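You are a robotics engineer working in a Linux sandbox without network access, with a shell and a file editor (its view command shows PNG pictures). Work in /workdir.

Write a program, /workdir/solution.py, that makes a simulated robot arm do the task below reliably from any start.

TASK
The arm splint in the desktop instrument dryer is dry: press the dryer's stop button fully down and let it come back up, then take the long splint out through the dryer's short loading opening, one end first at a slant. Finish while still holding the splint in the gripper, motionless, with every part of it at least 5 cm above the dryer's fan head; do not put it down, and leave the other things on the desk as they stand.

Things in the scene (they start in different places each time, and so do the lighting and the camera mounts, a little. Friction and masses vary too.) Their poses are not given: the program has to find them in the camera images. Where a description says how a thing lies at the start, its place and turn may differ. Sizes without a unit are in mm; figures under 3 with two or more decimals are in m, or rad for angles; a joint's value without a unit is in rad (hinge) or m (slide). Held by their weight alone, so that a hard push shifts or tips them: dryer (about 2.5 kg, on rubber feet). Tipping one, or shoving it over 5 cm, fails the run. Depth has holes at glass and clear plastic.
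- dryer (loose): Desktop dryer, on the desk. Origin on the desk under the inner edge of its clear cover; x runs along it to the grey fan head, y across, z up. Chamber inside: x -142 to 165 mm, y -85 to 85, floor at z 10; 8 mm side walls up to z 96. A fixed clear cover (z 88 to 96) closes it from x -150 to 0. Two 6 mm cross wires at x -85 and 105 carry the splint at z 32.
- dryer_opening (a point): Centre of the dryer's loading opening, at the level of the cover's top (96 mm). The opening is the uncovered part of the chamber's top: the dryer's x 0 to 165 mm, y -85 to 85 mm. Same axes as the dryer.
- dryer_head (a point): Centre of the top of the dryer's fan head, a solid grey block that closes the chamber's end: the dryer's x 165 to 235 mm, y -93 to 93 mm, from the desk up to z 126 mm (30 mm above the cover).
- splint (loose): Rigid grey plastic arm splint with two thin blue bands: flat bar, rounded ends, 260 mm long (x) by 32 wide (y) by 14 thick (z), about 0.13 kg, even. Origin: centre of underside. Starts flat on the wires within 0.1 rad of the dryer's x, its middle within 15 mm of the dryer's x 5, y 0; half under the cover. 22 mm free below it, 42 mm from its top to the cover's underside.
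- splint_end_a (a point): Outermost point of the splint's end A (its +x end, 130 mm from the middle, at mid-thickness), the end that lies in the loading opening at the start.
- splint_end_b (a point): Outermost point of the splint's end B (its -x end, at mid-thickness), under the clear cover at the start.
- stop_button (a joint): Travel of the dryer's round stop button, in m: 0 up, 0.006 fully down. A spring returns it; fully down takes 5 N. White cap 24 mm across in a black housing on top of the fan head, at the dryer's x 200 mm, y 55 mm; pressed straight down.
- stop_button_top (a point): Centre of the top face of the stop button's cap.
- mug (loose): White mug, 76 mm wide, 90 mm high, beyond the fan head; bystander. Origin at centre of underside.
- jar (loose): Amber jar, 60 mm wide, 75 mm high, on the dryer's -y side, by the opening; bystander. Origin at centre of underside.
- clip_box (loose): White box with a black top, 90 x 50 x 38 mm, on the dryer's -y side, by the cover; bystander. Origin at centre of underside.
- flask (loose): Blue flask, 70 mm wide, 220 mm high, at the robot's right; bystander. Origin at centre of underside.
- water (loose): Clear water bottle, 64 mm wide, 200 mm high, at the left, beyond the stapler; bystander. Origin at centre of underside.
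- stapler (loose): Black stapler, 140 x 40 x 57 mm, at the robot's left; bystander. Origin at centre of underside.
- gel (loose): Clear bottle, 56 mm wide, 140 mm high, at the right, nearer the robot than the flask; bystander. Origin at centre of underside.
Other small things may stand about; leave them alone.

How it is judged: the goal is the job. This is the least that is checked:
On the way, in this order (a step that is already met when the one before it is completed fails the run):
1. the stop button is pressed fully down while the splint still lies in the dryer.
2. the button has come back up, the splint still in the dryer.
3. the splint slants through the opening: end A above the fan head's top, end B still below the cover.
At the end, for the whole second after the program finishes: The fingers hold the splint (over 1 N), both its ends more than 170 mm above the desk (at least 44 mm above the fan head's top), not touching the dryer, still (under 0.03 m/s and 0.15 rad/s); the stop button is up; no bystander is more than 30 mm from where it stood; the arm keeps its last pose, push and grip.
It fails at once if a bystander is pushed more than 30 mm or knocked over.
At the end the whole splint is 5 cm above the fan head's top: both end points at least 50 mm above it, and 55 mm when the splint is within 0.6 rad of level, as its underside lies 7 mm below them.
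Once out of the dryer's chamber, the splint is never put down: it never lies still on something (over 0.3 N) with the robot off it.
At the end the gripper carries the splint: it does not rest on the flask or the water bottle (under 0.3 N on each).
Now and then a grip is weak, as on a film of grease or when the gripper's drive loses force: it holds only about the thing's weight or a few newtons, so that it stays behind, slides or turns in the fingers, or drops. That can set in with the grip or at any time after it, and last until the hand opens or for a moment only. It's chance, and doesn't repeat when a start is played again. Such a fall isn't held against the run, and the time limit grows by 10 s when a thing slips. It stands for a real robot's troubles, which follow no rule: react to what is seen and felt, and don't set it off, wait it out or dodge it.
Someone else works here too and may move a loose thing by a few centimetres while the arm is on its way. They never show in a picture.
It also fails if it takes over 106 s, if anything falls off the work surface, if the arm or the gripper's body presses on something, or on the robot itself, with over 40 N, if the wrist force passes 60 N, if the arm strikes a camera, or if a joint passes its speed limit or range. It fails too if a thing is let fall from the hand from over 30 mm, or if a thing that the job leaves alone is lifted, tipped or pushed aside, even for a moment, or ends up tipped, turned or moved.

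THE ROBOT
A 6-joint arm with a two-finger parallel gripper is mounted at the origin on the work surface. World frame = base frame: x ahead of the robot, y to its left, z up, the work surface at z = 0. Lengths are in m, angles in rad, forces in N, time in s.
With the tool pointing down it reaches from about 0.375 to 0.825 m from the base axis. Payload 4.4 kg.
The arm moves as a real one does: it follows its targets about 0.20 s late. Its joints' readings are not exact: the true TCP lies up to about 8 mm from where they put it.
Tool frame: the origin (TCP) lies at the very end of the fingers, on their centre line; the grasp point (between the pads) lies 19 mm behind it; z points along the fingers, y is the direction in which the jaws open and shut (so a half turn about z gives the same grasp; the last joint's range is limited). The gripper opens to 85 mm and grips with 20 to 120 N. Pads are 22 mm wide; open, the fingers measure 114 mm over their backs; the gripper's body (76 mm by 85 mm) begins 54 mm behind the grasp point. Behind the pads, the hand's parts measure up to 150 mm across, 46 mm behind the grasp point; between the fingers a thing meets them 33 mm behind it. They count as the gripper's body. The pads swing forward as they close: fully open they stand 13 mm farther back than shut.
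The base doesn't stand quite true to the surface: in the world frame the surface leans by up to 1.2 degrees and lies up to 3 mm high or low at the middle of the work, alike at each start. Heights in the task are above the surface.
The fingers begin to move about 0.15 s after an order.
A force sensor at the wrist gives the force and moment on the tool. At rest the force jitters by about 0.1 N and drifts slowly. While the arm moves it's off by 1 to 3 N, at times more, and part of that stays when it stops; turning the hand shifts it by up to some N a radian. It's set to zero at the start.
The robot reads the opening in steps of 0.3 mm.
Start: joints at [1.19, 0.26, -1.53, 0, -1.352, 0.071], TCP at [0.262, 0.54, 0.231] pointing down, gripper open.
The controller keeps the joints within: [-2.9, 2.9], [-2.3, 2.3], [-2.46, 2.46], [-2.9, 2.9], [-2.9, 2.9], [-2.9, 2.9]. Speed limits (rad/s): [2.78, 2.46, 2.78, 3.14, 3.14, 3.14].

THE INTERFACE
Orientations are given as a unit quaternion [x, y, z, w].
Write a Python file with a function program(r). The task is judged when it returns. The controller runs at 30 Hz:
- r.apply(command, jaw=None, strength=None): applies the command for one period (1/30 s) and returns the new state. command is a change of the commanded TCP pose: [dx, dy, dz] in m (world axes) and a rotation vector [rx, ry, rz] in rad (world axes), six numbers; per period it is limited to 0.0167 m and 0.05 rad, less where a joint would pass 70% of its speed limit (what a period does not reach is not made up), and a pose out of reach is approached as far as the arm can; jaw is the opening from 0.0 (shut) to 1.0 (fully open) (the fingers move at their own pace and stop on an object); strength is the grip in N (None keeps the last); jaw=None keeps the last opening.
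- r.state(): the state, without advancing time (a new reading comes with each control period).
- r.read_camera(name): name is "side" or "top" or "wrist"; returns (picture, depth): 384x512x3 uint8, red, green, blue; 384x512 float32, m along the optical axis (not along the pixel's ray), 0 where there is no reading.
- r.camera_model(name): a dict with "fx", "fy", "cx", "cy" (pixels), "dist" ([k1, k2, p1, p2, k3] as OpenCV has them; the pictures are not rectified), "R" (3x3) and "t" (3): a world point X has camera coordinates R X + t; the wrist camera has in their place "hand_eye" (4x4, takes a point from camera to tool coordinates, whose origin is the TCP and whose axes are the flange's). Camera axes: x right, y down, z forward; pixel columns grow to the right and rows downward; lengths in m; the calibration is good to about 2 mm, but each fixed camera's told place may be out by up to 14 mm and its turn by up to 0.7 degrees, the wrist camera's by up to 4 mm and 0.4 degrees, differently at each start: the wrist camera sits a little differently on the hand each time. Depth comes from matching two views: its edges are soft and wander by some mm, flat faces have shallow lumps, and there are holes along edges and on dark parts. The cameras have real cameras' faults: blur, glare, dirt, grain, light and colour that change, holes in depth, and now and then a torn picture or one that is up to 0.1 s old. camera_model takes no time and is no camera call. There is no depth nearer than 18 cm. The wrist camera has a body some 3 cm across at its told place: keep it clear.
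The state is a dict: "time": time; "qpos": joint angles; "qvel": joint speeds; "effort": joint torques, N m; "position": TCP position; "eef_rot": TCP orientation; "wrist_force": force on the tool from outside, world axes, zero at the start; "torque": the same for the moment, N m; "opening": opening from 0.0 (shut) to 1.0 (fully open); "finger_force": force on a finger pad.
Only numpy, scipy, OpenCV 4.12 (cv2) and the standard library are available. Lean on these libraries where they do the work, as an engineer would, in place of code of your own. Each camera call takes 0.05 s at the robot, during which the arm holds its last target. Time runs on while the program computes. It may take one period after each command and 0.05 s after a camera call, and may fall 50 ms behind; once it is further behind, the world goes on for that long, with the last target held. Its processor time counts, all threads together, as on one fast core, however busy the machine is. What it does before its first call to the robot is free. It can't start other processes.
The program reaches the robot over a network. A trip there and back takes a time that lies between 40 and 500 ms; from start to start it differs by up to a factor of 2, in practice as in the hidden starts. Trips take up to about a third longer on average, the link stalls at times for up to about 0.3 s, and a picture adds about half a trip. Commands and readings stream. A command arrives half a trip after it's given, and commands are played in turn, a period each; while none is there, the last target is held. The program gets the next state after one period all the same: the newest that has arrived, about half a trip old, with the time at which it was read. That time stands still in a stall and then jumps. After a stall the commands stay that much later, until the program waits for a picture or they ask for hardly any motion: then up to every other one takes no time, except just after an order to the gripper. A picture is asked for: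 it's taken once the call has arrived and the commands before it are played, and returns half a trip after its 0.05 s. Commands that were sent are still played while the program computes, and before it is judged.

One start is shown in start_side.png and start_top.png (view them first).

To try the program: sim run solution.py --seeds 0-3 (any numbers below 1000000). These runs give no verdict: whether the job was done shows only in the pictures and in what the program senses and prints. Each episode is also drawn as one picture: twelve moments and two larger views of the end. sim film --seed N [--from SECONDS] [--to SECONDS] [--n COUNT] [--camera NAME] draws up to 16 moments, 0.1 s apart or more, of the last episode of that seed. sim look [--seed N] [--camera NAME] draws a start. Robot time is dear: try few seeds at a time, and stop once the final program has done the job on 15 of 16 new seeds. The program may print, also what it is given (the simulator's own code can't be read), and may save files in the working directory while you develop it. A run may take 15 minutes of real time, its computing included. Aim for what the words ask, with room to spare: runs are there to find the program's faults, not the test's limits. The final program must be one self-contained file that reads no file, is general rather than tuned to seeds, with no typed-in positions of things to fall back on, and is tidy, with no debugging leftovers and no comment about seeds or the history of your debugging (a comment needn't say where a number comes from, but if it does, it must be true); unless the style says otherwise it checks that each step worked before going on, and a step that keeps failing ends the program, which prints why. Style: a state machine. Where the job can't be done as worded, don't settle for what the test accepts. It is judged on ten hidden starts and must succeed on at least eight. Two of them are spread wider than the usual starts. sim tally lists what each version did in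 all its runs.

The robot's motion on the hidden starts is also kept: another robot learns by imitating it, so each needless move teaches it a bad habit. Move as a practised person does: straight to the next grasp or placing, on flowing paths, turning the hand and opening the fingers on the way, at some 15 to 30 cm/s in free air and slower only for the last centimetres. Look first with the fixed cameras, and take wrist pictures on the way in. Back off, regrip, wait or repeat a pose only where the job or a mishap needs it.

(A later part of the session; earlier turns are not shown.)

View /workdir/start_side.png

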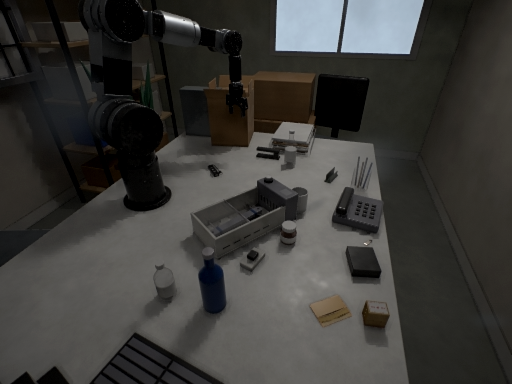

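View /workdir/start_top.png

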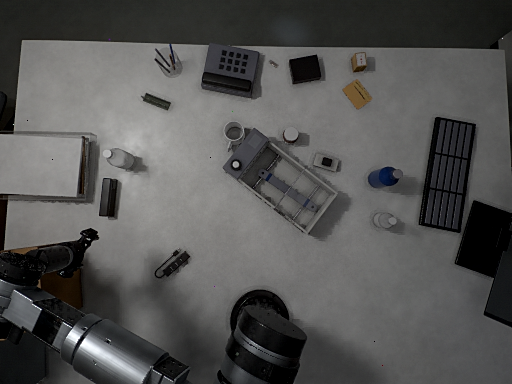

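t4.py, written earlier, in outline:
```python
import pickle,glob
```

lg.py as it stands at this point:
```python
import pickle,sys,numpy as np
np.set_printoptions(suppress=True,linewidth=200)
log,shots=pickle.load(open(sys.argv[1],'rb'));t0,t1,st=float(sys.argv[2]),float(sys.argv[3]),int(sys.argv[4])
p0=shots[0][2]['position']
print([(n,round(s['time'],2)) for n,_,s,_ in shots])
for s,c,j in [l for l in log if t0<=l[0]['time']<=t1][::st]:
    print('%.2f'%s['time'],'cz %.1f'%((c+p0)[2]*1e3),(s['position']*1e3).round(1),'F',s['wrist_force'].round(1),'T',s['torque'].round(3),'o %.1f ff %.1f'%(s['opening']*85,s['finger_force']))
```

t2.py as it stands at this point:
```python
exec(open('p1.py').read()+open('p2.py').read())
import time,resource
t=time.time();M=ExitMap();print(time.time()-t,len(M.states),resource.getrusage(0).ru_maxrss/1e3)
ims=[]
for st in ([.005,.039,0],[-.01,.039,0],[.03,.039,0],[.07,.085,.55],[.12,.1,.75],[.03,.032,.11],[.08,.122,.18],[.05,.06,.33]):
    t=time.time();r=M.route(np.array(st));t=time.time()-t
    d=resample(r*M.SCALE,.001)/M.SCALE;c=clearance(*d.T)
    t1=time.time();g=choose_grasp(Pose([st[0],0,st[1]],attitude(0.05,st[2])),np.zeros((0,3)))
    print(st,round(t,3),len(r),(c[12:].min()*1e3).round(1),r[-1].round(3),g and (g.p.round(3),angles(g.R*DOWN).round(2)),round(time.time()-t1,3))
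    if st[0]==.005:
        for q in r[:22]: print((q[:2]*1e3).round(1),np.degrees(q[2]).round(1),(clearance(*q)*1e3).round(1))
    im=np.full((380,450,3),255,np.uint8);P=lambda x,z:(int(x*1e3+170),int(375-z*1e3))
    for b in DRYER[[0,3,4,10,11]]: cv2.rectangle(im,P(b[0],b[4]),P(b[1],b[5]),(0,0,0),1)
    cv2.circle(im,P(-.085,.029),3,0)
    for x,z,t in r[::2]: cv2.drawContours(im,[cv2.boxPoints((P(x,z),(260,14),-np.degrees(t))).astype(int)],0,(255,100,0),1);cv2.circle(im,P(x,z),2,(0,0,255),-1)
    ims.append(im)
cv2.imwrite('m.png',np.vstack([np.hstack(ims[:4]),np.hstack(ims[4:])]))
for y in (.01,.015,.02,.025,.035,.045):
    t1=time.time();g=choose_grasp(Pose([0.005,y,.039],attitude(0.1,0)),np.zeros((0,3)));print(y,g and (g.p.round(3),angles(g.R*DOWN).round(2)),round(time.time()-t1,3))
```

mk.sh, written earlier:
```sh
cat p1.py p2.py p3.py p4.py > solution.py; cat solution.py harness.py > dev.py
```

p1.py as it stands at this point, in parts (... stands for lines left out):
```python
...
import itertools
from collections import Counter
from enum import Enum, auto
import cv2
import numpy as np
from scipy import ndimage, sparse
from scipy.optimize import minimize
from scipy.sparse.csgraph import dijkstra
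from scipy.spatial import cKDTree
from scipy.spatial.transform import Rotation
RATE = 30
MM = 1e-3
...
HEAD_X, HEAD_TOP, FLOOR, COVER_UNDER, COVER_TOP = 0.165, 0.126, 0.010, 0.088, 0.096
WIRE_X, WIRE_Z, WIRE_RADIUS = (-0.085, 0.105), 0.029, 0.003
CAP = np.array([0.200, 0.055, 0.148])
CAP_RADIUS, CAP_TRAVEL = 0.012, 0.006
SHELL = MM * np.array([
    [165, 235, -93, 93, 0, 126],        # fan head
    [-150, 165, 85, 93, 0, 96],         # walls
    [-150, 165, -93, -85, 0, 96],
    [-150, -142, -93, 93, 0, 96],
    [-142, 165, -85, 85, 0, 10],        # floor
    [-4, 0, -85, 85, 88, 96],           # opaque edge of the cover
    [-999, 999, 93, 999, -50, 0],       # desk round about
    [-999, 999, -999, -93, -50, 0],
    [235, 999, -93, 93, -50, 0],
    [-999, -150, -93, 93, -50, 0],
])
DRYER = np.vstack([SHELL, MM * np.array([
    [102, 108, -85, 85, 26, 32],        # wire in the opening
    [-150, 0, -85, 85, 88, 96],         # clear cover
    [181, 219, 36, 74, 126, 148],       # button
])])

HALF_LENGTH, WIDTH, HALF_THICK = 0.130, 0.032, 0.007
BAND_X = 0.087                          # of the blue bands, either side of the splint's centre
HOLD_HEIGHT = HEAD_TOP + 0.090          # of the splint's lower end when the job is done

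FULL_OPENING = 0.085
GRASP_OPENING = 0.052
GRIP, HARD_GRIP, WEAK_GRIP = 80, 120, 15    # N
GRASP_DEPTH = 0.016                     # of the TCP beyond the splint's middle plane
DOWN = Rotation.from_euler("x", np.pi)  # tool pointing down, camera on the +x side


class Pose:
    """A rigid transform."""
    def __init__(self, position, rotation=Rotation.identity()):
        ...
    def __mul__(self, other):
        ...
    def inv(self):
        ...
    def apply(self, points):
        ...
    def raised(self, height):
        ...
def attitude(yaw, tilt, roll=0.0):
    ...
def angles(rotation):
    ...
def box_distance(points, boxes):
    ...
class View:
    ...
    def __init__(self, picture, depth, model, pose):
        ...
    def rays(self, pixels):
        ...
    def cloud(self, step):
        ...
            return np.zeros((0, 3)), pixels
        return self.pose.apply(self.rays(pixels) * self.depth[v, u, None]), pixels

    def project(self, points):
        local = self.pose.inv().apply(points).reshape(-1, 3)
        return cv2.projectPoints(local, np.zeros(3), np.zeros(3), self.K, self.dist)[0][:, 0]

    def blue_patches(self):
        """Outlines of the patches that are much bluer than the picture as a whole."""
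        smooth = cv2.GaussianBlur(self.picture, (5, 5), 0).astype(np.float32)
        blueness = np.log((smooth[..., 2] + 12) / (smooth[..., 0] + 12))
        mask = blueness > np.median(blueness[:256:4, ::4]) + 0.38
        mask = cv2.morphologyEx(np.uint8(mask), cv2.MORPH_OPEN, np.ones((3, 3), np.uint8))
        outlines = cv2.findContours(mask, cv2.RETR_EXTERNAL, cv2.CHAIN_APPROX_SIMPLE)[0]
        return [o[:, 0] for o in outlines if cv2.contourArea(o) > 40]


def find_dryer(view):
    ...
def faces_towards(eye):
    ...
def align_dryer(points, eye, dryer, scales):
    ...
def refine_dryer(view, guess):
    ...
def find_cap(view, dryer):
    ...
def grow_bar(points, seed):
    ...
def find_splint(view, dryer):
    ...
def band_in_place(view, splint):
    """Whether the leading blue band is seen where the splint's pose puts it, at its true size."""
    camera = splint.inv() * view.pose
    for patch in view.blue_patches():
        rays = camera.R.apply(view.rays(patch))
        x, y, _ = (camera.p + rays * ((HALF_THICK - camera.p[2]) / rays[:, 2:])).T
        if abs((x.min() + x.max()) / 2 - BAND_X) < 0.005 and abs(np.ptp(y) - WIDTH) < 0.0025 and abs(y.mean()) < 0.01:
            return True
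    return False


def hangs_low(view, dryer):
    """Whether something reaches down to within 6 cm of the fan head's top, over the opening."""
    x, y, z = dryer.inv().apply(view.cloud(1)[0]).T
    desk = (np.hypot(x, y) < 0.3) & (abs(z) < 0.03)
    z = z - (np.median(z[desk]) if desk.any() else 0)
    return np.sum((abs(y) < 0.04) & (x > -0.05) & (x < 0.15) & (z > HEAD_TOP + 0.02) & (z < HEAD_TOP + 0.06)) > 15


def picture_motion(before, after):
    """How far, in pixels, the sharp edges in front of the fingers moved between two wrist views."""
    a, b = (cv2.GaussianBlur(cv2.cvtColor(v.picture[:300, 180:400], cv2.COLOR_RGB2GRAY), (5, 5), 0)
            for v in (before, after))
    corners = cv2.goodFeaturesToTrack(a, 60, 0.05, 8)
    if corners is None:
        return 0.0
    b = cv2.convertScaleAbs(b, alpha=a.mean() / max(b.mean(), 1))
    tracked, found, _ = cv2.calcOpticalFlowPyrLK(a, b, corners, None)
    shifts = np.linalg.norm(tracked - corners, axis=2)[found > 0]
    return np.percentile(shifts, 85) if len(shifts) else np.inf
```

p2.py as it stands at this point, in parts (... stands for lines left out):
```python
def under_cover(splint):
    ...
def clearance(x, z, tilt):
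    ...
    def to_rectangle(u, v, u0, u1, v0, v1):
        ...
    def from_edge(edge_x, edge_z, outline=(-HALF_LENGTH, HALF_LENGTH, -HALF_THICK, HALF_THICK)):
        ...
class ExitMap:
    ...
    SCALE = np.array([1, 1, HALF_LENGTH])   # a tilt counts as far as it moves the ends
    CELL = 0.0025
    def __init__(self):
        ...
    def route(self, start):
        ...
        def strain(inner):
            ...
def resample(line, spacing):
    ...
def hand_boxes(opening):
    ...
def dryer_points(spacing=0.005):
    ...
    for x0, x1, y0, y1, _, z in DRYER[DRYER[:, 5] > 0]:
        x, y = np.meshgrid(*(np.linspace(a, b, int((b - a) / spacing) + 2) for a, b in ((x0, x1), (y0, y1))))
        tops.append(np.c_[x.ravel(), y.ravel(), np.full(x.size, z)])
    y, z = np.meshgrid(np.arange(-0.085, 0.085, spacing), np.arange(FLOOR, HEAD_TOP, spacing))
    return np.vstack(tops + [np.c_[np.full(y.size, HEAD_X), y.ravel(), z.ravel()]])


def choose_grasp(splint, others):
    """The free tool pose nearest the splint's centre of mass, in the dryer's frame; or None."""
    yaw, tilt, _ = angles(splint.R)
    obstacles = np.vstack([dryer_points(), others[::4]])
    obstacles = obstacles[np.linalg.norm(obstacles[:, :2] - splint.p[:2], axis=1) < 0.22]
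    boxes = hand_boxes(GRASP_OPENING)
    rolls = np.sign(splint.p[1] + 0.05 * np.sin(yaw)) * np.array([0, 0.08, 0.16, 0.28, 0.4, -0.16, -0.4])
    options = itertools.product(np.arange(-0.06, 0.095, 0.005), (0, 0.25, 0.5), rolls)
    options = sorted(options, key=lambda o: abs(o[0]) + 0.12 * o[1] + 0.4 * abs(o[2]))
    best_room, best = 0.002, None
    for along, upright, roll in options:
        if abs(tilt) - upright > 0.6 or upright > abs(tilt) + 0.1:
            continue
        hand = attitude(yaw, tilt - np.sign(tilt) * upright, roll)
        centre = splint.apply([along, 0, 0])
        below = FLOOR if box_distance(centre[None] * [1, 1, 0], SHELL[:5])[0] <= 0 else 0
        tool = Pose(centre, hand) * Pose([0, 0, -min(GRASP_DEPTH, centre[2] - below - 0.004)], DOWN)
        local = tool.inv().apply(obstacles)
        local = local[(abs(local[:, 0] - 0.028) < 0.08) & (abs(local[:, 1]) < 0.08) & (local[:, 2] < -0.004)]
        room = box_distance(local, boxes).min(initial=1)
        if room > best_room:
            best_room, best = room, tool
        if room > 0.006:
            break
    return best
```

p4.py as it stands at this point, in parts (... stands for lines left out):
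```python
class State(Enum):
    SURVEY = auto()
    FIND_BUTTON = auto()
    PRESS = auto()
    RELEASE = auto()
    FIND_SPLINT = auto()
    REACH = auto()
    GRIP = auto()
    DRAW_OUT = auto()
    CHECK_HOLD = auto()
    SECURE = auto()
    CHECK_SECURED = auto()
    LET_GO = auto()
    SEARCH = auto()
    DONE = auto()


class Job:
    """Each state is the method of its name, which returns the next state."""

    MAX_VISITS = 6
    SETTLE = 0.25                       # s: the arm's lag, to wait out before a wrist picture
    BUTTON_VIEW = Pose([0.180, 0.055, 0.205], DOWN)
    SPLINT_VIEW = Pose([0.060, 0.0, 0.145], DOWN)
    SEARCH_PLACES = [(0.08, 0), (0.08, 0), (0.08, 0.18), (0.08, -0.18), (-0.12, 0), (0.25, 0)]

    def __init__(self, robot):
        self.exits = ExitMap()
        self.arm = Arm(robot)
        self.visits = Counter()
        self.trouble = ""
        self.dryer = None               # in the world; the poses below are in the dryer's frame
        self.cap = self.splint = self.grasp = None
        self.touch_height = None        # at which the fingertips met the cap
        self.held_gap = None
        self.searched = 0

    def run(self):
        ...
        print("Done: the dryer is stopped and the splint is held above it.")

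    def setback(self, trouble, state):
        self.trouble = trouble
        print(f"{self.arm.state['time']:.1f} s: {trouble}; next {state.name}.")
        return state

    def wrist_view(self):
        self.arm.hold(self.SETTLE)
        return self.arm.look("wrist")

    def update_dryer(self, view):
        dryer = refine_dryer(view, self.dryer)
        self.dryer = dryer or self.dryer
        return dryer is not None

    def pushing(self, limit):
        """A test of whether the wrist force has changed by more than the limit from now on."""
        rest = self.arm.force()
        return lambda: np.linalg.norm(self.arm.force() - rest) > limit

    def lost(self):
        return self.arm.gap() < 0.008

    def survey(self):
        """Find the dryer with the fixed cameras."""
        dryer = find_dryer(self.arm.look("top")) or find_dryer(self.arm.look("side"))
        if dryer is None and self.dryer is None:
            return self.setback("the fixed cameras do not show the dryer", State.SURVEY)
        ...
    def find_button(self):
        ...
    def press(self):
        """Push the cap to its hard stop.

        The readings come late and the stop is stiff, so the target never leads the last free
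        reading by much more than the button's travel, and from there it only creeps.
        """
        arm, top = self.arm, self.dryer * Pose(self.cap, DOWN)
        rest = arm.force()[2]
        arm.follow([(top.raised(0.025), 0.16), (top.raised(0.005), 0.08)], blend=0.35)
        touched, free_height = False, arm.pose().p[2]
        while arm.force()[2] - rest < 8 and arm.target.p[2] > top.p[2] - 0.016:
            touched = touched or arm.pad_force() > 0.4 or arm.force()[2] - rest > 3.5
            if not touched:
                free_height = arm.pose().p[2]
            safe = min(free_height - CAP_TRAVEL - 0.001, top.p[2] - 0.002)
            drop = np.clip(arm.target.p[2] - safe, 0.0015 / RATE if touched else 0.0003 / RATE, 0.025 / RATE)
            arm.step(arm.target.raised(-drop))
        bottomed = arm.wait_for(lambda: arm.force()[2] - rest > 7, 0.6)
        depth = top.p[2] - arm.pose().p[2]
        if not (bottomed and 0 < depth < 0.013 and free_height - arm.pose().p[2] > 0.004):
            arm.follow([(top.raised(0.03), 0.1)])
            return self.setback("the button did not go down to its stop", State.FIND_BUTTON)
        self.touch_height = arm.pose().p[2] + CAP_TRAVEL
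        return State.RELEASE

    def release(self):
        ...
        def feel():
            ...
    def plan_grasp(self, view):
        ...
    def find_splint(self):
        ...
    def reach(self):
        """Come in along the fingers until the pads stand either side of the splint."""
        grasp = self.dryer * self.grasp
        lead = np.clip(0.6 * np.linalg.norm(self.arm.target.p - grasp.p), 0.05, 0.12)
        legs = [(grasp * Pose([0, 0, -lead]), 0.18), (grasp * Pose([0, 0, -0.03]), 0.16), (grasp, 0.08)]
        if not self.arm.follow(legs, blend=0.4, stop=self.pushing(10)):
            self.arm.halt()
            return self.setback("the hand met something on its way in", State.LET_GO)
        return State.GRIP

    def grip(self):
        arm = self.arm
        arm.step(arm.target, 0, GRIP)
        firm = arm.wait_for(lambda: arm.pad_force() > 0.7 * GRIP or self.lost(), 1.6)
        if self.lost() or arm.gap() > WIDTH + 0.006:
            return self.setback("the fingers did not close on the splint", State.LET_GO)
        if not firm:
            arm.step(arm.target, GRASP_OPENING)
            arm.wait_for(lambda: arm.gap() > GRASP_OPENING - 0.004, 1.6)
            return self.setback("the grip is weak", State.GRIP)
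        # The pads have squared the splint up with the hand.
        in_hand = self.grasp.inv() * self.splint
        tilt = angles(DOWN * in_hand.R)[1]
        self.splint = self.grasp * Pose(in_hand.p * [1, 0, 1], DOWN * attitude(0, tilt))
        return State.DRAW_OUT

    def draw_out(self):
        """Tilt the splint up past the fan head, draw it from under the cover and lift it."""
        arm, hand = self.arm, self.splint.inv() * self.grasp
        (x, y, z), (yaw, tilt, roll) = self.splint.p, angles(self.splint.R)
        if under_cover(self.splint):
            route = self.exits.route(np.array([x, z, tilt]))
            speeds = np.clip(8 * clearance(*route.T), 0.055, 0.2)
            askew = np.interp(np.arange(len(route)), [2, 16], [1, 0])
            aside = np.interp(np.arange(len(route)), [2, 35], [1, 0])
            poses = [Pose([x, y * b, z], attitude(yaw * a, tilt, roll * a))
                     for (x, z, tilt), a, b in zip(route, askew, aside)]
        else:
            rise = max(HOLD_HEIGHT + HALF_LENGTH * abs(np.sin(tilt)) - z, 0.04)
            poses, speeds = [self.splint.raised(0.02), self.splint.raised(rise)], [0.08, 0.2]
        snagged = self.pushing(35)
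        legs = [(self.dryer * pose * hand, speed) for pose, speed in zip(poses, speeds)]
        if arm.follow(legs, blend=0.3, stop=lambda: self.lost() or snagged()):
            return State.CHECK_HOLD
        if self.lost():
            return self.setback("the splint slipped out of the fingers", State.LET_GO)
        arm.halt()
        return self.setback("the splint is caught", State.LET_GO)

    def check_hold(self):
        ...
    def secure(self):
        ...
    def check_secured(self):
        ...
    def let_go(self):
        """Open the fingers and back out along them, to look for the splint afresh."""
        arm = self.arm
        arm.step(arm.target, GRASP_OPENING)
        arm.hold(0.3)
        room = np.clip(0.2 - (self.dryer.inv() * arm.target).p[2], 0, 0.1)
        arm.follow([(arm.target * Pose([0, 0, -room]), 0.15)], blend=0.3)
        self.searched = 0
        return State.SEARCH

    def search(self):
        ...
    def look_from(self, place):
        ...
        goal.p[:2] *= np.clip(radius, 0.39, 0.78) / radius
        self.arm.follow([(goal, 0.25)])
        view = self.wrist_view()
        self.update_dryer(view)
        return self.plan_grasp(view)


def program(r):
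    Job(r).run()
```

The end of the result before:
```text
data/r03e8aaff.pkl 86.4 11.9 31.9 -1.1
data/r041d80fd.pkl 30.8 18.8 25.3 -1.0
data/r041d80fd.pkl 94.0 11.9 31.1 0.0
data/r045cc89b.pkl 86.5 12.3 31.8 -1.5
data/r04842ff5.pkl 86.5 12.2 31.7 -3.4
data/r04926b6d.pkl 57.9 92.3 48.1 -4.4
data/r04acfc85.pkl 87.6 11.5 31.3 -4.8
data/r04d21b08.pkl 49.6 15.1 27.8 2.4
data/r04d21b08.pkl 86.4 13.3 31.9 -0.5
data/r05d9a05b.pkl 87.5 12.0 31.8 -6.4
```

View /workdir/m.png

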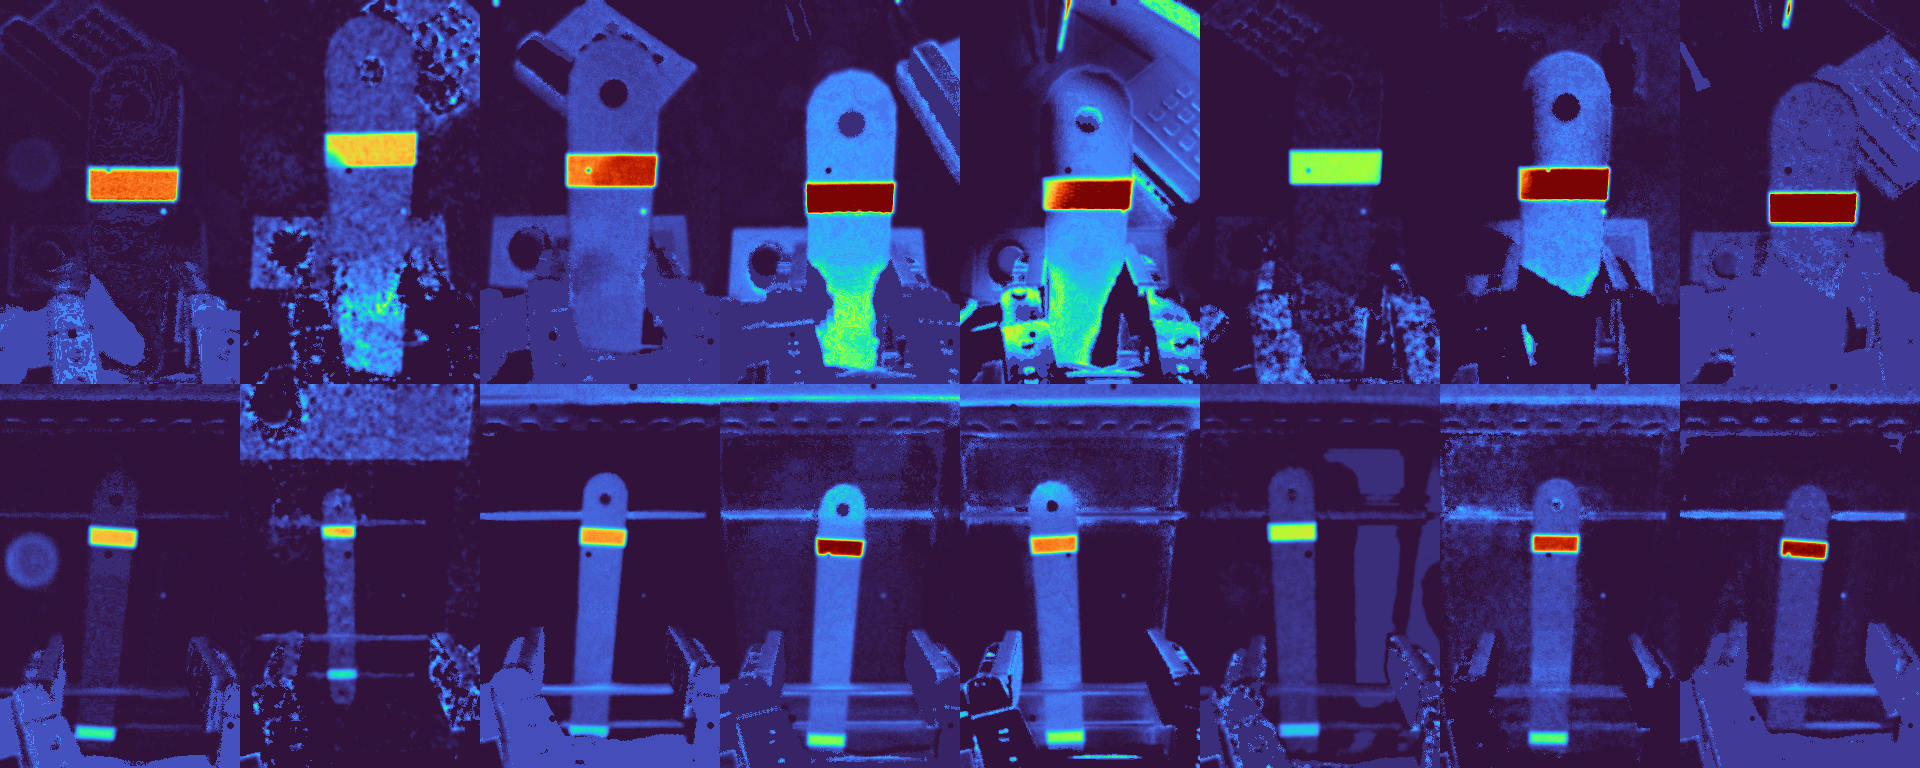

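```bash
cd /workdir; cat > t5.py <<'E'
from t4 import *
np.set_printoptions(suppress=True,linewidth=200)
for f in sorted(glob.glob('data/r*.pkl')):
    log,sh=pickle.load(open(f,'rb'))
    for s in sh:
        if s[0]=='wrist' and s[2]['finger_force']<1:
            t=s[2]['time'];nx=[l[0] for l in log if l[0]['time']>t+.15][0]
            print(f,round(t,2),s[2]['qvel'].round(3),((nx['position']-s[2]['position'])*1e3).round(1),((nx['qpos']-s[2]['qpos'])*1e3).round(1))
log,sh=pickle.load(open('data/r041d80fd.pkl','rb'))
for l in log:
    if 16.6<l[0]['time']<17.7: print(round(l[0]['time'],2),l[1].round(4),l[0]['position'].round(4),l[0]['qvel'].round(2))
E
python3 t5.py; python3 lg.py data/r045cc89b.pkl 3.5 10 3 | cut -c1-130
```

```text
data/r03e8aaff.pkl 4.42 [-0.005  0.011  0.011  0.001  0.002  0.   ] [ 0.1 -0.5 -1.5] [-0.7  3.   1.  -0.   0.2 -0. ]
data/r03e8aaff.pkl 9.11 [-0.005 -0.    -0.007  0.001  0.003 -0.004] [-0.5 -0.3 -0.5] [-0.8 -0.  -1.   0.4  0.4 -0.2]
data/r041d80fd.pkl 4.51 [-0.007 -0.001  0.007 -0.     0.004 -0.   ] [ 0.4 -0.4 -0.3] [-0.9  1.4  1.   0.   0.3 -0.1]
data/r041d80fd.pkl 10.48 [-0.004 -0.    -0.005  0.     0.001 -0.001] [-0.3 -0.5 -0.2] [-1.  -0.  -0.5 -0.   0.3 -0.1]
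data/r041d80fd.pkl 17.51 [ 0.012  0.     0.017 -0.003 -0.003  0.003] [0.6 0.7 0.7] [ 1.4  0.   1.4 -0.2 -0.3  0.2]
data/r045cc89b.pkl 4.7 [-0.002  0.012  0.001 -0.     0.    -0.001] [-0.3 -0.2 -1.5] [-0.2  2.4  0.1 -0.   0.1 -0. ]
data/r045cc89b.pkl 10.09 [-0.004  0.001 -0.007  0.001  0.003 -0.001] [-0.2 -0.3 -0.2] [-0.5  0.  -0.4  0.   0.2 -0.1]
data/r04842ff5.pkl 3.98 [-0.007  0.005  0.007  0.     0.003 -0.001] [ 0.2 -0.4 -0.8] [-0.8  1.9  0.7  0.1  0.2 -0.1]
data/r04842ff5.pkl 8.97 [-0.006 -0.001 -0.004  0.     0.002 -0.002] [-0.2 -0.4 -0.2] [-0.8  0.  -0.4  0.   0.3 -0.1]
data/r04926b6d.pkl 4.0 [-0.006  0.001  0.009  0.002  0.003 -0.001] [ 0.8 -0.4  0.6] [-0.9  0.   1.1  0.   0.3 -0.1]
data/r04926b6d.pkl 9.91 [-0.003 -0.002 -0.009 -0.001  0.002 -0.   ] [-0.3 -0.3 -0.3] [-0.4  0.  -0.7  0.   0.2 -0.1]
data/r04acfc85.pkl 5.2 [-0.004  0.007  0.008  0.002 -0.002 -0.001] [-0.1 -0.4 -1.3] [-0.6  2.4  0.7  0.  -0.1 -0. ]
data/r04acfc85.pkl 15.17 [-0.003 -0.001 -0.001 -0.001  0.001  0.   ] [-0.  -0.2 -0. ] [-0.3 -0.  -0.   0.   0.1 -0. ]
data/r04d21b08.pkl 3.75 [-0.005 -0.     0.005  0.001  0.002 -0.001] [ 0.4 -0.3 -0.1] [-0.8  0.8  0.7 -0.   0.2 -0.2]
data/r04d21b08.pkl 12.42 [-0.003 -0.    -0.001 -0.001  0.004 -0.003] [-0.1 -0.4 -0.2] [-0.8 -0.  -0.4  0.   0.2 -0.3]
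data/r05d9a05b.pkl 4.22 [-0.005 -0.     0.004 -0.     0.002 -0.001] [ 0.2 -0.3 -0.3] [-0.5  0.7  0.3  0.   0.1 -0. ]
data/r05d9a05b.pkl 9.58 [-0.004  0.    -0.005  0.     0.001 -0.002] [-0.1 -0.3 -0.1] [-0.6 -0.  -0.3 -0.   0.2 -0.1]
16.63 [ 0.2869 -0.6128  0.0434] [ 0.5277 -0.0932  0.2161] [ 0.65  0.1   0.53 -0.89 -0.48  1.02]
16.67 [ 0.2869 -0.6128  0.0434] [ 0.5296 -0.0914  0.2224] [ 0.67  0.15  0.58 -0.9  -0.53  1.02]
16.7 [ 0.2869 -0.6128  0.0434] [ 0.5315 -0.0896  0.2287] [ 0.67  0.2   0.62 -0.89 -0.57  1.  ]
16.76 [ 0.2869 -0.6128  0.0434] [ 0.535  -0.0864  0.2394] [ 0.65  0.29  0.66 -0.85 -0.62  0.92]
17.64 [ 0.2869 -0.6128  0.0433] [ 0.5487 -0.0735  0.2752] [ 0.01 -0.    0.   -0.   -0.    0.  ]
17.68 [ 0.2868 -0.6128  0.0431] [ 0.5487 -0.0734  0.2752] [ 0.01  0.    0.   -0.   -0.    0.  ]
[('top', 0.49), ('wrist', 4.7), ('wrist', 10.09), ('wrist', 15.86)]
3.51 cz 205.0 [567.6 131.1 239.9] F [-0.4  0.4  1.4] T [ 0.007  0.    -0.   ] o 0.0 ff 0.0
3.67 cz 205.0 [594.   96.7 228.8] F [-0.7 -0.1 -0.8] T [ 0.002 -0.013  0.006] o 0.0 ff 0.0
3.77 cz 205.0 [609.2  76.8 221.5] F [0.5 0.3 0.1] T [-0.003 -0.05  -0.007] o 0.0 ff 0.0
3.87 cz 205.0 [621.9  60.4 214.7] F [ 0.1 -0.1 -0.3] T [-0.027 -0.018  0.006] o 0.0 ff 0.0
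4.85 cz 204.8 [644.7  41.6 205.8] F [0.3 0.4 0.4] T [ 0.008 -0.014 -0.002] o 0.0 ff 0.0
4.91 cz 201.9 [644.6  41.6 205.4] F [ 0.4  0.3 -0.2] T [ 0.01  -0.013 -0.   ] o 0.0 ff 0.0
5.05 cz 193.6 [644.6  41.6 205.3] F [ 0.3  0.4 -0.1] T [ 0.019 -0.017 -0.014] o 0.0 ff 0.0
5.10 cz 182.1 [644.7  41.5 205.3] F [ 0.2  0.6 -0. ] T [ 0.017 -0.002  0.002] o 0.0 ff 0.0
5.20 cz 171.5 [644.7  41.5 205.3] F [0.3 0.5 0. ] T [ 0.015 -0.013  0.011] o 0.0 ff 0.0
5.33 cz 162.7 [644.7  41.6 205.3] F [0.5 0.4 0.1] T [-0.009 -0.003 -0.003] o 0.0 ff 0.0
5.43 cz 155.9 [644.9  41.6 205.2] F [-0.1  0.8  0.1] T [ 0.02   0.009 -0.008] o 0.0 ff 0.0
5.54 cz 152.5 [647.1  41.9 203.9] F [-0.2  0.1 -0.2] T [-0.001  0.022  0.012] o 0.0 ff 0.0
5.65 cz 152.0 [652.5  45.1 198.1] F [0.2 0.1 0.6] T [-0.038  0.016  0.003] o 0.0 ff 0.0
5.75 cz 150.3 [658.1  52.1 187.3] F [0.8 0.7 0.8] T [ 0.04  -0.006 -0.016] o 0.0 ff 0.0
5.85 cz 147.8 [662.2  57.5 173.7] F [-0.3  0.2 -0.3] T [ 0.02  -0.032  0.015] o 0.0 ff 0.0
5.95 cz 145.3 [664.1  60.6 162. ] F [-0.1  0.1 -1. ] T [ 0.029 -0.014  0.008] o 0.0 ff 0.0
6.05 cz 145.0 [667.   61.6 157.5] F [ 0.7  0.5 -0.8] T [ 0.021 -0.003  0.002] o 0.0 ff 0.0
6.13 cz 144.9 [668.9  61.7 157.1] F [ 0.4  0.4 -0.2] T [ 0.004 -0.022  0.   ] o 0.0 ff 0.0
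6.26 cz 144.9 [667.8  61.5 154.6] F [0.1 0.3 0.5] T [ 0.01  -0.002  0.006] o 0.0 ff 0.0
6.33 cz 144.9 [667.   61.3 152.9] F [-0.4 -0.1  0.2] T [-0.019  0.003  0.02 ] o 0.0 ff 0.0
6.44 cz 144.7 [666.7  61.2 151.2] F [-0.   0.1 -0. ] T [ 0.008  0.005 -0.002] o 0.0 ff 0.0
6.54 cz 143.5 [666.9  61.2 150.1] F [0.4 0.3 0.2] T [ 0.001 -0.014  0.   ] o 0.0 ff 0.0
6.65 cz 142.5 [666.9  61.2 149.2] F [ 0.2 -0.   0.4] T [-0.006  0.001  0.011] o 0.0 ff 0.0
6.72 cz 142.0 [666.8  61.1 148.3] F [1.3 0.8 1.6] T [ 0.085 -0.205  0.001] o 0.0 ff 0.8
6.84 cz 141.9 [666.6  61.3 146.8] F [ 2.4 -0.8  2.6] T [-0.255 -0.37   0.024] o 0.0 ff 1.2
6.88 cz 141.7 [666.5  61.4 146.5] F [ 2.5 -1.3  2.5] T [-0.308 -0.405 -0.001] o 0.0 ff 1.3
6.97 cz 141.6 [666.4  61.4 145.8] F [ 2.4 -2.2  3.1] T [-0.442 -0.375  0.002] o 0.0 ff 1.5
7.14 cz 141.4 [666.4  61.4 144.4] F [ 4.3 -1.9  3.9] T [-0.411 -0.762  0.019] o 0.0 ff 1.9
7.21 cz 141.3 [666.2  61.4 143.7] F [ 5.2 -1.   4.4] T [-0.201 -0.922  0.027] o 0.0 ff 2.1
7.31 cz 141.1 [666.1  61.4 143. ] F [ 5.6 -0.1  5. ] T [-0.062 -0.967  0.02 ] o 0.0 ff 2.3
7.45 cz 141.0 [666.1  61.4 142.7] F [ 4.3 -0.   8. ] T [-0.063 -0.807  0.018] o 0.0 ff 3.9
7.54 cz 140.9 [666.1  61.4 142.7] F [ 3.6 -0.2  8.3] T [-0.104 -0.624  0.027] o 0.0 ff 4.1
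7.61 cz 141.1 [666.2  61.4 142.7] F [ 3.  -0.2  8.4] T [-0.133 -0.54   0.013] o 0.0 ff 4.2
7.72 cz 142.2 [666.2  61.4 142.7] F [ 2.2 -0.4  8.4] T [-0.176 -0.369  0.013] o 0.0 ff 4.2
7.81 cz 144.9 [666.2  61.4 142.7] F [ 1.7 -0.6  8.4] T [-0.202 -0.252  0.007] o 0.0 ff 4.3
7.95 cz 150.0 [666.2  61.4 142.7] F [ 0.8 -0.6  8.5] T [-0.249 -0.064  0.019] o 0.0 ff 4.3
8.02 cz 157.5 [666.2  61.4 142.7] F [ 0.4 -0.9  8.7] T [-0.254  0.006 -0.   ] o 0.0 ff 4.4
8.15 cz 165.1 [666.2  61.4 142.7] F [ 0.1 -0.9  8.7] T [-0.279  0.043 -0.004] o 0.0 ff 4.4
8.25 cz 170.2 [666.2  61.4 142.7] F [ 0.3 -0.9  8.7] T [-0.266  0.039  0.011] o 0.0 ff 4.4
8.34 cz 172.5 [666.2  61.4 142.7] F [ 0.1 -1.   8.5] T [-0.269  0.048  0.003] o 0.0 ff 4.4
8.45 cz 172.5 [666.2  61.4 142.7] F [ 0.3 -0.8  8.6] T [-0.269  0.042  0.01 ] o 0.0 ff 4.4
8.54 cz 169.4 [665.1  61.3 142.7] F [6.1 1.1 5.5] T [ 0.143 -1.214  0.015] o 0.0 ff 2.9
8.64 cz 163.7 [661.5  60.7 145. ] F [4.  0.3 2.5] T [ 0.106 -0.703  0.007] o 0.0 ff 1.7
8.73 cz 157.1 [659.7  58.9 152.9] F [ 0.3  1.1 -0.7] T [ 0.07  -0.011  0.   ] o 0.0 ff 0.0
8.84 cz 151.1 [657.7  49.3 165.8] F [0.7 1.8 0.4] T [ 0.044 -0.068 -0.004] o 4.7 ff 0.0
8.95 cz 147.0 [647.   32.5 173.4] F [1.6 1.2 0.6] T [ 0.008 -0.009 -0.002] o 20.8 ff 0.0
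9.04 cz 145.2 [634.1  17.3 175.7] F [-1.1  0.   1.3] T [-0.007  0.057  0.011] o 34.4 ff 0.0
9.13 cz 144.9 [624.2   2.9 174.9] F [ 0.6 -0.5  1.8] T [ 0.018 -0.01  -0.003] o 48.0 ff 0.0
9.24 cz 144.9 [612.4 -13.7 170.1] F [ 1.1 -0.7  0.1] T [ 0.006 -0.004  0.005] o 51.9 ff 0.0
9.32 cz 144.9 [603.  -26.3 164.6] F [0.3 0.4 1.1] T [ 0.006 -0.015  0.004] o 51.9 ff 0.0
9.43 cz 144.9 [592.1 -40.2 158. ] F [ 0.2  0.7 -0.1] T [-0.01   0.005  0.019] o 51.9 ff 0.0
```

```bash
cd /workdir; python3 - <<'E'
def rep(s,a,b):
    assert s.count(a)==1,(a,s.count(a)); return s.replace(a,b)
def cut(s,a,b,new):
    i=s.index(a);j=s.index(b,i);return s[:i]+new+s[j:]
s=open('p1.py').read()
s=rep(s,"GRIP, HARD_GRIP, WEAK_GRIP = 80, 120, 15    # N","LIGHT_GRIP, GRIP, HARD_GRIP = 20, 60, 120   # N\nWEAK_PAD_FORCE = 0.5 * GRIP")
s=rep(s,"def blue_patches(self):","def blue_patches(self, contrast=0.3):")
s=rep(s,"(smooth[..., 0] + 12))","(smooth[..., 1] + 12))")
s=rep(s,"::4]) + 0.38","::4]) + contrast")
s=rep(s,"""    for patch in view.blue_patches():
        rays""","""    for patch in view.blue_patches() + view.blue_patches(0.5):
        rays""")
s=cut(s,"def hangs_low","def picture_motion",'''def hangs_clear(view, dryer, hand):
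    """Whether the splint is seen beneath the hand, with nothing of it near the fan head's top."""
    x, y, z = dryer.inv().apply(view.cloud(1)[0]).T
    desk = (np.hypot(x, y) < 0.3) & (abs(z) < 0.03)
    z = z - (np.median(z[desk]) if desk.any() else 0)
    x0, y0, z0 = dryer.inv().apply(hand.p)
    beneath = (np.hypot(x - x0, y - y0) < 0.2) & (abs(y - y0) < 0.04) & (z > HEAD_TOP + 0.036) & (z < z0 - 0.02)
    low = beneath & (z < HEAD_TOP + 0.064)
    return beneath.sum() > 30 and low.sum() < 10


''')
open('p1.py','w').write(s)

s=open('p2.py').read()
s=s[:s.index("def choose_grasp")]+'''def choose_grasp(splint, others):
    """The free tool pose nearest the splint's centre of mass, in the dryer's frame; or None.

    Where it must, the hand stands more upright than the splint, rolls away from a wall, or
    grips less deeply.
    """
    yaw, tilt, _ = angles(splint.R)
    back = splint.apply(np.linspace([-HALF_LENGTH, 0, HALF_THICK], [HALF_LENGTH, 0, HALF_THICK], 50))
    obstacles = np.vstack([dryer_points(), others[::4], back])
    obstacles = obstacles[np.linalg.norm(obstacles[:, :2] - splint.p[:2], axis=1) < 0.22]
    boxes = hand_boxes(GRASP_OPENING)
    uprights = [u for u in np.arange(0, 1.1, 0.25) if abs(tilt) - 0.65 < u < abs(tilt) + 0.1]
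    rolls = np.copysign(1, splint.p[1] + 0.05 * np.sin(yaw)) * np.array([0, 0.08, 0.16, 0.28, 0.4, -0.16, -0.4])
    options = itertools.product(np.arange(-0.06, 0.105, 0.005), uprights, rolls, (GRASP_DEPTH, 0.009, 0.003))
    options = sorted(options, key=lambda o: abs(o[0]) + 0.12 * o[1] + 0.4 * abs(o[2]) - 8 * o[3])
    best_room, best = 0.002, None
    for along, upright, roll, depth in options:
        hand = attitude(yaw, tilt - np.sign(tilt) * upright, roll)
        tool = Pose(splint.apply([along, 0, 0]), hand) * Pose([0, 0, -depth], DOWN)
        if tool.p[2] < 0.003:
            continue
        local = tool.inv().apply(obstacles)
        local = local[(abs(local[:, 0] - 0.028) < 0.08) & (abs(local[:, 1]) < 0.08) & (local[:, 2] < 0.002)]
        room = box_distance(local, boxes).min(initial=1)
        if room > best_room:
            best_room, best = room, tool
        if room > 0.006:
            break
    return best

'''
open('p2.py','w').write(s)

s=open('p4.py').read()
s=rep(s,"""    CHECK_HOLD = auto()
    SECURE = auto()
    CHECK_SECURED = auto()
    LET_GO = auto()
""","""    CHECK_HOLD = auto()
    PUT_BACK = auto()
    REOPEN = auto()
    CHECK_SLIPPED = auto()
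    RAISE = auto()
    LET_GO = auto()
""")
s=rep(s,"""        self.held_gap = None
        self.searched = 0
""","""        self.free_force = None          # wrist force before the fingers closed
        self.way_out = []               # tool poses in the world, from the grasp on
        self.searched = 0               # places looked at since the splint was lost
""")
s=rep(s,"""    def wrist_view(self):
        self.arm.hold(self.SETTLE)
""","""    def wrist_view(self, settle=0.25):
        \"\"\"A wrist picture, taken once the lagging arm has caught up.\"\"\"
        self.arm.hold(settle)
""")
s=rep(s,"    SETTLE = 0.25                       # s: the arm's lag, to wait out before a wrist picture\n","")
s=cut(s,"    def pushing","    def lost","")
s=rep(s,"rest < 8 and","rest < 9 and");s=rep(s,"rest > 7, 0.6","rest > 8, 0.6")
s=rep(s,"""        if not self.arm.follow(legs, blend=0.4, stop=self.pushing(10)):
""","""        self.free_force = self.arm.force()
        if not self.arm.follow(legs, blend=0.4, stop=lambda: self.load() > 10):
""")
s=rep(s,"""    def lost(self):
        return self.arm.gap() < 0.008
""","""    def load(self):
        return np.linalg.norm(self.arm.force() - self.free_force)

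    def lost(self):
        return self.arm.gap() < 0.008

    def weak(self):
        return self.arm.pad_force() < WEAK_PAD_FORCE
""")
s=rep(s,"""            arm.step(arm.target, GRASP_OPENING)
            arm.wait_for(lambda: arm.gap() > GRASP_OPENING - 0.004, 1.6)
            return self.setback("the grip is weak", State.GRIP)
""","""            return self.setback("the grip is weak", State.REOPEN)
""")
s=cut(s,"        snagged = self","def program",'''        self.way_out = [self.dryer * pose * hand for pose in poses]

        def can_go_back():
            splint = self.dryer.inv() * arm.target * hand.inv()
            return under_cover(splint) and splint.p[2] < COVER_UNDER

        def in_trouble():
            return self.lost() or ((self.weak() or self.load() > 35) and can_go_back())

        if arm.follow(list(zip(self.way_out, speeds)), blend=0.3, stop=in_trouble):
            return State.CHECK_HOLD
        if self.lost():
            return self.setback("the splint slipped out of the fingers", State.LET_GO)
        return self.setback("the grip went weak" if self.weak() else "the splint is caught", State.PUT_BACK)

    def check_hold(self):
        """The job is done if the grip is firm and the splint sits in the fingers as it was gripped."""
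        view = self.arm.look("wrist")
        if self.lost():
            return self.setback("the splint slipped out of the fingers", State.LET_GO)
        if self.weak() or not band_in_place(view, self.arm.pose() * self.grasp.inv() * self.splint):
            return self.setback("the splint may have moved in the fingers", State.CHECK_SLIPPED)
        return State.DONE

    def put_back(self):
        """Lower the splint again, held lightly; it has not left the chamber yet."""
        arm, weak = self.arm, self.weak()
        reached = np.argmin([np.linalg.norm(pose.p - arm.target.p) for pose in self.way_out])
        barely_lifted = arm.target.p[2] - self.way_out[0].p[2] < 0.025
        arm.step(arm.target, strength=LIGHT_GRIP)
        arm.follow([(pose, 0.06) for pose in self.way_out[:max(reached, 1)][::-1]], blend=0.3)
        return State.REOPEN if weak and barely_lifted and not self.lost() else State.LET_GO

    def reopen(self):
        """Open the fingers where they are, for a fresh grip."""
        arm = self.arm
        arm.step(arm.target, GRASP_OPENING)
        if not arm.wait_for(lambda: arm.gap() > WIDTH + 0.008, 2):
            return self.setback("the fingers do not open", State.REOPEN)
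        return State.GRIP

    def check_slipped(self):
        """Grip harder, and see whether the splint, however it now hangs, is high enough and still."""
        arm = self.arm
        arm.step(arm.target, strength=HARD_GRIP)
        clear = hangs_clear(arm.look("side"), self.dryer, arm.target)
        at_top = (self.dryer.inv() * arm.target).p[2] > self.TOP_HEIGHT - 0.005
        if not self.lost() and not clear and not at_top:
            return self.setback("the splint hangs too low", State.RAISE)
        motion = picture_motion(arm.look("wrist"), arm.look("wrist"))
        if self.lost():
            return self.setback("the splint slipped out of the fingers", State.LET_GO)
        if motion > 3:
            return self.setback("the splint keeps moving in the fingers", State.CHECK_SLIPPED)
        return State.DONE

    def raise_(self):
        """Go high enough for the splint to hang straight down, and over the opening should it fall."""
        arm, tool = self.arm, self.dryer.inv() * self.arm.target
        hanging = HALF_LENGTH + abs((self.splint.inv() * self.grasp).p[0]) - GRASP_DEPTH
        height = min(max(HOLD_HEIGHT + hanging, tool.p[2] + 0.05), self.TOP_HEIGHT)
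        legs = [(self.dryer * tool.raised((height - tool.p[2]) / 2), 0.15),
                (self.dryer * Pose([0.1, 0, height], tool.R), 0.15)]
        arm.follow(legs, blend=0.7, stop=self.lost)
        return State.CHECK_SLIPPED

    def let_go(self):
        """Open the fingers, to look for the splint afresh."""
        self.arm.step(self.arm.target, GRASP_OPENING)
        if not self.lost():
            self.arm.hold(0.3)
        self.searched = 0
        return State.SEARCH

    def search(self):
        """Look down on the dryer, then round about it, until the splint is seen close below."""
        low = self.searched == 0 and (self.dryer.inv() * self.arm.target).p[2] < 0.11
        place = self.SEARCH_PLACES[self.searched % len(self.SEARCH_PLACES)]
        self.searched += 1
        trouble = self.look_from(Pose([*place, 0.19 if low else 0.27]))
        if not trouble and not under_cover(self.splint) and np.hypot(*(self.splint.p[:2] - place)) > 0.08:
            over = Pose([*self.splint.p[:2], 0.27], attitude(angles(self.splint.R)[0], 0))
            trouble = self.look_from(over)
        return self.setback(trouble, State.SEARCH) if trouble else State.REACH

    def look_from(self, place):
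        """Back out along the fingers if low, go to the place and plan a grasp from there."""
        arm, goal = self.arm, self.dryer * place * Pose([0, 0, 0], DOWN)
        radius = np.hypot(*goal.p[:2])
        goal.p[:2] *= np.clip(radius, 0.39, 0.78) / radius
        back_out = np.clip(goal.p[2] - arm.target.p[2] - 0.04, 0, 0.12)
        arm.follow([(arm.target * Pose([0, 0, -back_out]), 0.18), (goal, 0.22)], blend=0.6)
        view = self.wrist_view(settle=0.5)
        self.update_dryer(view)
        return self.plan_grasp(view)


''')
s=s.replace("State.RAISE","State.GO_HIGHER").replace("    RAISE = auto","    GO_HIGHER = auto").replace("def raise_","def go_higher")
s=rep(s,"    SEARCH_PLACES =","    TOP_HEIGHT = HOLD_HEIGHT + 0.235    # of the TCP: enough for a splint that hangs by its very end\n    SEARCH_PLACES =")
open('p4.py','w').write(s)
E
sh mk.sh; OPENBLAS_NUM_THREADS=1 python3 t2.py | grep -v '^\[ *[0-9.]* *[0-9.]* *\] '; python3 t4.py
cat > t6.py <<'E'
from t4 import *
for f in sorted(glob.glob('data/r*.pkl')):
    log,sh=pickle.load(open(f,'rb'));D=find_dryer(mk(sh[0])[0]);D=refine_dryer(mk(sh[1])[0],D)
    for s in sh:
        if s[0]=='side': v,T=mk(s);print(f,hangs_clear(v,D,T))
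E
python3 t6.py
cat > fault.py <<'E'
_ap=_Rec.apply
def _fa(s,c,jaw=None,strength=None):
    st=s.r.state()
    if not hasattr(s,'t0'): s.t0=None;s.done=False
    if s.t0 is None and st['finger_force']>40 and st['opening']>.2: s.t0=s.c[2]
    if s.t0 is not None and not s.done:
        if s.c[2]-s.t0>RISE and not hasattr(s,'k'): s.k=0;print('FAULT',st['time'])
        if hasattr(s,'k'):
            if s.k==0: jaw=JAW/85
            if s.k==TICKS: jaw=0;s.done=True
            s.k+=1
    return _ap(s,c,jaw,strength)
_Rec.apply=_fa
E
mkf(){ (cat dev.py; echo "RISE,JAW,TICKS=$1,$2,$3"; cat fault.py) > f.py; }
mkf .12 40 14; sim run f.py --seeds 8;  mkf .24 40 12; sim run f.py --seeds 9; mkf .19 32.2 8; sim run f.py --seeds 10
```

```text
0.35537028312683105 145699 305.62
[0.005, 0.039, 0] 0.049 73 4.2 [0.132 0.289 0.596] (array([0.05 , 0.002, 0.023]), array([ 0.05, -0.  ,  0.  ])) 0.013
[-0.01, 0.039, 0] 0.051 75 4.0 [0.132 0.289 0.596] (array([0.05 , 0.003, 0.023]), array([ 0.05, -0.  ,  0.  ])) 0.02
[0.03, 0.039, 0] 0.052 73 4.0 [0.132 0.289 0.596] (array([0.05 , 0.001, 0.023]), array([ 0.05, -0.  ,  0.  ])) 0.005
[0.07, 0.085, 0.55] 0.043 50 13.4 [0.132 0.289 0.596] (array([0.078, 0.   , 0.071]), array([0.05, 0.55, 0.  ])) 0.002
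[0.12, 0.1, 0.75] 0.043 44 7.0 [0.117 0.308 0.788] (array([0.128, 0.   , 0.086]), array([0.05, 0.5 , 0.  ])) 0.002
[0.03, 0.032, 0.11] 0.048 69 0.3 [0.132 0.289 0.596] (array([0.057, 0.001, 0.019]), array([0.05, 0.11, 0.  ])) 0.006
[0.08, 0.122, 0.18] 0.036 26 9.2 [0.065 0.233 0.135] (array([0.083, 0.   , 0.106]), array([0.05, 0.18, 0.  ])) 0.002
[0.05, 0.06, 0.33] 0.049 62 1.1 [0.132 0.289 0.596] (array([0.06 , 0.   , 0.046]), array([0.05, 0.33, 0.  ])) 0.002
0.01 (array([0.05 , 0.016, 0.023]), array([ 0.1 , -0.  ,  0.08])) 0.035
0.015 (array([0.05 , 0.021, 0.023]), array([ 0.1 , -0.  ,  0.08])) 0.035
0.02 (array([0.045, 0.027, 0.023]), array([ 0.1 , -0.  ,  0.16])) 0.061
0.025 (array([0.045, 0.031, 0.03 ]), array([ 0.1 , -0.  ,  0.28])) 0.239
0.035 (array([0.044, 0.042, 0.031]), array([ 0.1, -0. ,  0.4])) 0.315
0.045 (array([0.04 , 0.05 , 0.036]), array([ 0.1, -0. ,  0.4])) 0.406
data/r03e8aaff.pkl 86.4 11.9 31.8 4.1
data/r041d80fd.pkl 93.8 11.6 30.6 3.6
data/r045cc89b.pkl 86.5 11.6 31.3 -2.8
data/r04842ff5.pkl 86.5 12.2 31.7 -3.6
data/r04926b6d.pkl 87.8 14.0 32.4 -4.9
data/r04acfc85.pkl 87.6 10.8 31.2 -4.7
data/r04d21b08.pkl 86.6 12.2 31.5 1.2
data/r05d9a05b.pkl 87.5 12.0 31.8 -3.5
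data/r041d80fd.pkl True
data/r04926b6d.pkl True
data/r04acfc85.pkl True
data/r04d21b08.pkl True
seed 8: ran (25.34 s, 0.5 s of it while the program computed)
  peaks (forces smoothed over 0.04 s; joint_speed as a share of its limit): {'wrist_N': 20.46, 'joint_speed': 0.25}
  printed:
      dryer [0.476 0.083 0.001] 1.15 shift [ 8.  10.4  0.2]
      dryer [ 0.473  0.081 -0.001] 1.14 shift [-2.3  1.6 -1.9]
      splint [ 9.1 -3.  39.1] [-0.02  0.    0.  ] grasp (array([49., -4., 23.]), array([-0.02,  0.  ,  0.  ]))
    FAULT 13.3333
    14.9 s: the splint slipped out of the fingers; next LET_GO.
      dryer [ 0.473  0.082 -0.   ] 1.15 shift [ 0.5 -0.1  0.5]
      splint [29.8  0.7 30.7] [0.01 0.11 0.01] grasp (array([56.,  1., 18.]), array([0.01, 0.11, 0.  ]))
    Done: the dryer is stopped and the splint is held above it.
    LOG /workdir/data/r02c1eb18.pkl
seed 8 drawn, picture: /workdir/pics/film_16_8.png
1 run
seed 9: ran (32.47 s, 0.49 s of it while the program computed)
  peaks (forces smoothed over 0.04 s; joint_speed as a share of its limit): {'wrist_N': 20.17, 'joint_speed': 0.28}
  printed:
      dryer [ 0.606 -0.231  0.004] 1.14 shift [-0.1  8.5  3.3]
      dryer [ 0.603 -0.231  0.004] 1.14 shift [-1.1  2.1  0.3]
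      splint [ 7.3  9.9 38.9] [0.07 0.   0.01] grasp (array([47., 13., 23.]), array([0.07, 0.  , 0.  ]))
    FAULT 14.2667
    15.2 s: the splint may have moved in the fingers; next CHECK_SLIPPED.
    15.7 s: the splint hangs too low; next GO_HIGHER.
    18.0 s: the splint slipped out of the fingers; next LET_GO.
      dryer [ 0.602 -0.23   0.003] 1.13 shift [ 0.3  0.5 -0.7]
      splint [35.8 -0.5 30.8] [-0.25  0.11  0.03] grasp (array([66., -8., 18.]), array([-0.25,  0.11,  0.  ]))
    23.5 s: the grip went weak; next PUT_BACK.
    25.5 s: the grip went weak; next PUT_BACK.
    Done: the dryer is stopped and the splint is held above it.
    LOG /workdir/data/r06e9da10.pkl
seed 9 drawn, picture: /workdir/pics/film_17_9.png
1 run
seed 10: ran (24.99 s, 0.53 s of it while the program computed)
  peaks (forces smoothed over 0.04 s; joint_speed as a share of its limit): {'wrist_N': 14.12, 'joint_speed': 0.22}
  printed:
      dryer [ 0.528  0.038 -0.003] 0.78 shift [ 2.8  7.1 -2.8]
      dryer [ 0.525  0.038 -0.003] 0.78 shift [-1.9  1.5 -0.9]
      splint [-2.6 -4.4 38.8] [-0.07  0.   -0.  ] grasp (array([47., -8., 23.]), array([-0.07,  0.  ,  0.  ]))
    FAULT 14.0167
    15.2 s: the splint slipped out of the fingers; next LET_GO.
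      dryer [ 0.526  0.039 -0.003] 0.78 shift [0.7 0.8 0.3]
      splint [14.2  1.1 39.2] [-0.03 -0.    0.02] grasp (array([49.,  0., 23.]), array([-0.03, -0.  , -0.  ]))
    Done: the dryer is stopped and the splint is held above it.
    LOG /workdir/data/r04ea70dd.pkl
seed 10 drawn, picture: /workdir/pics/film_18_10.png
1 run
```

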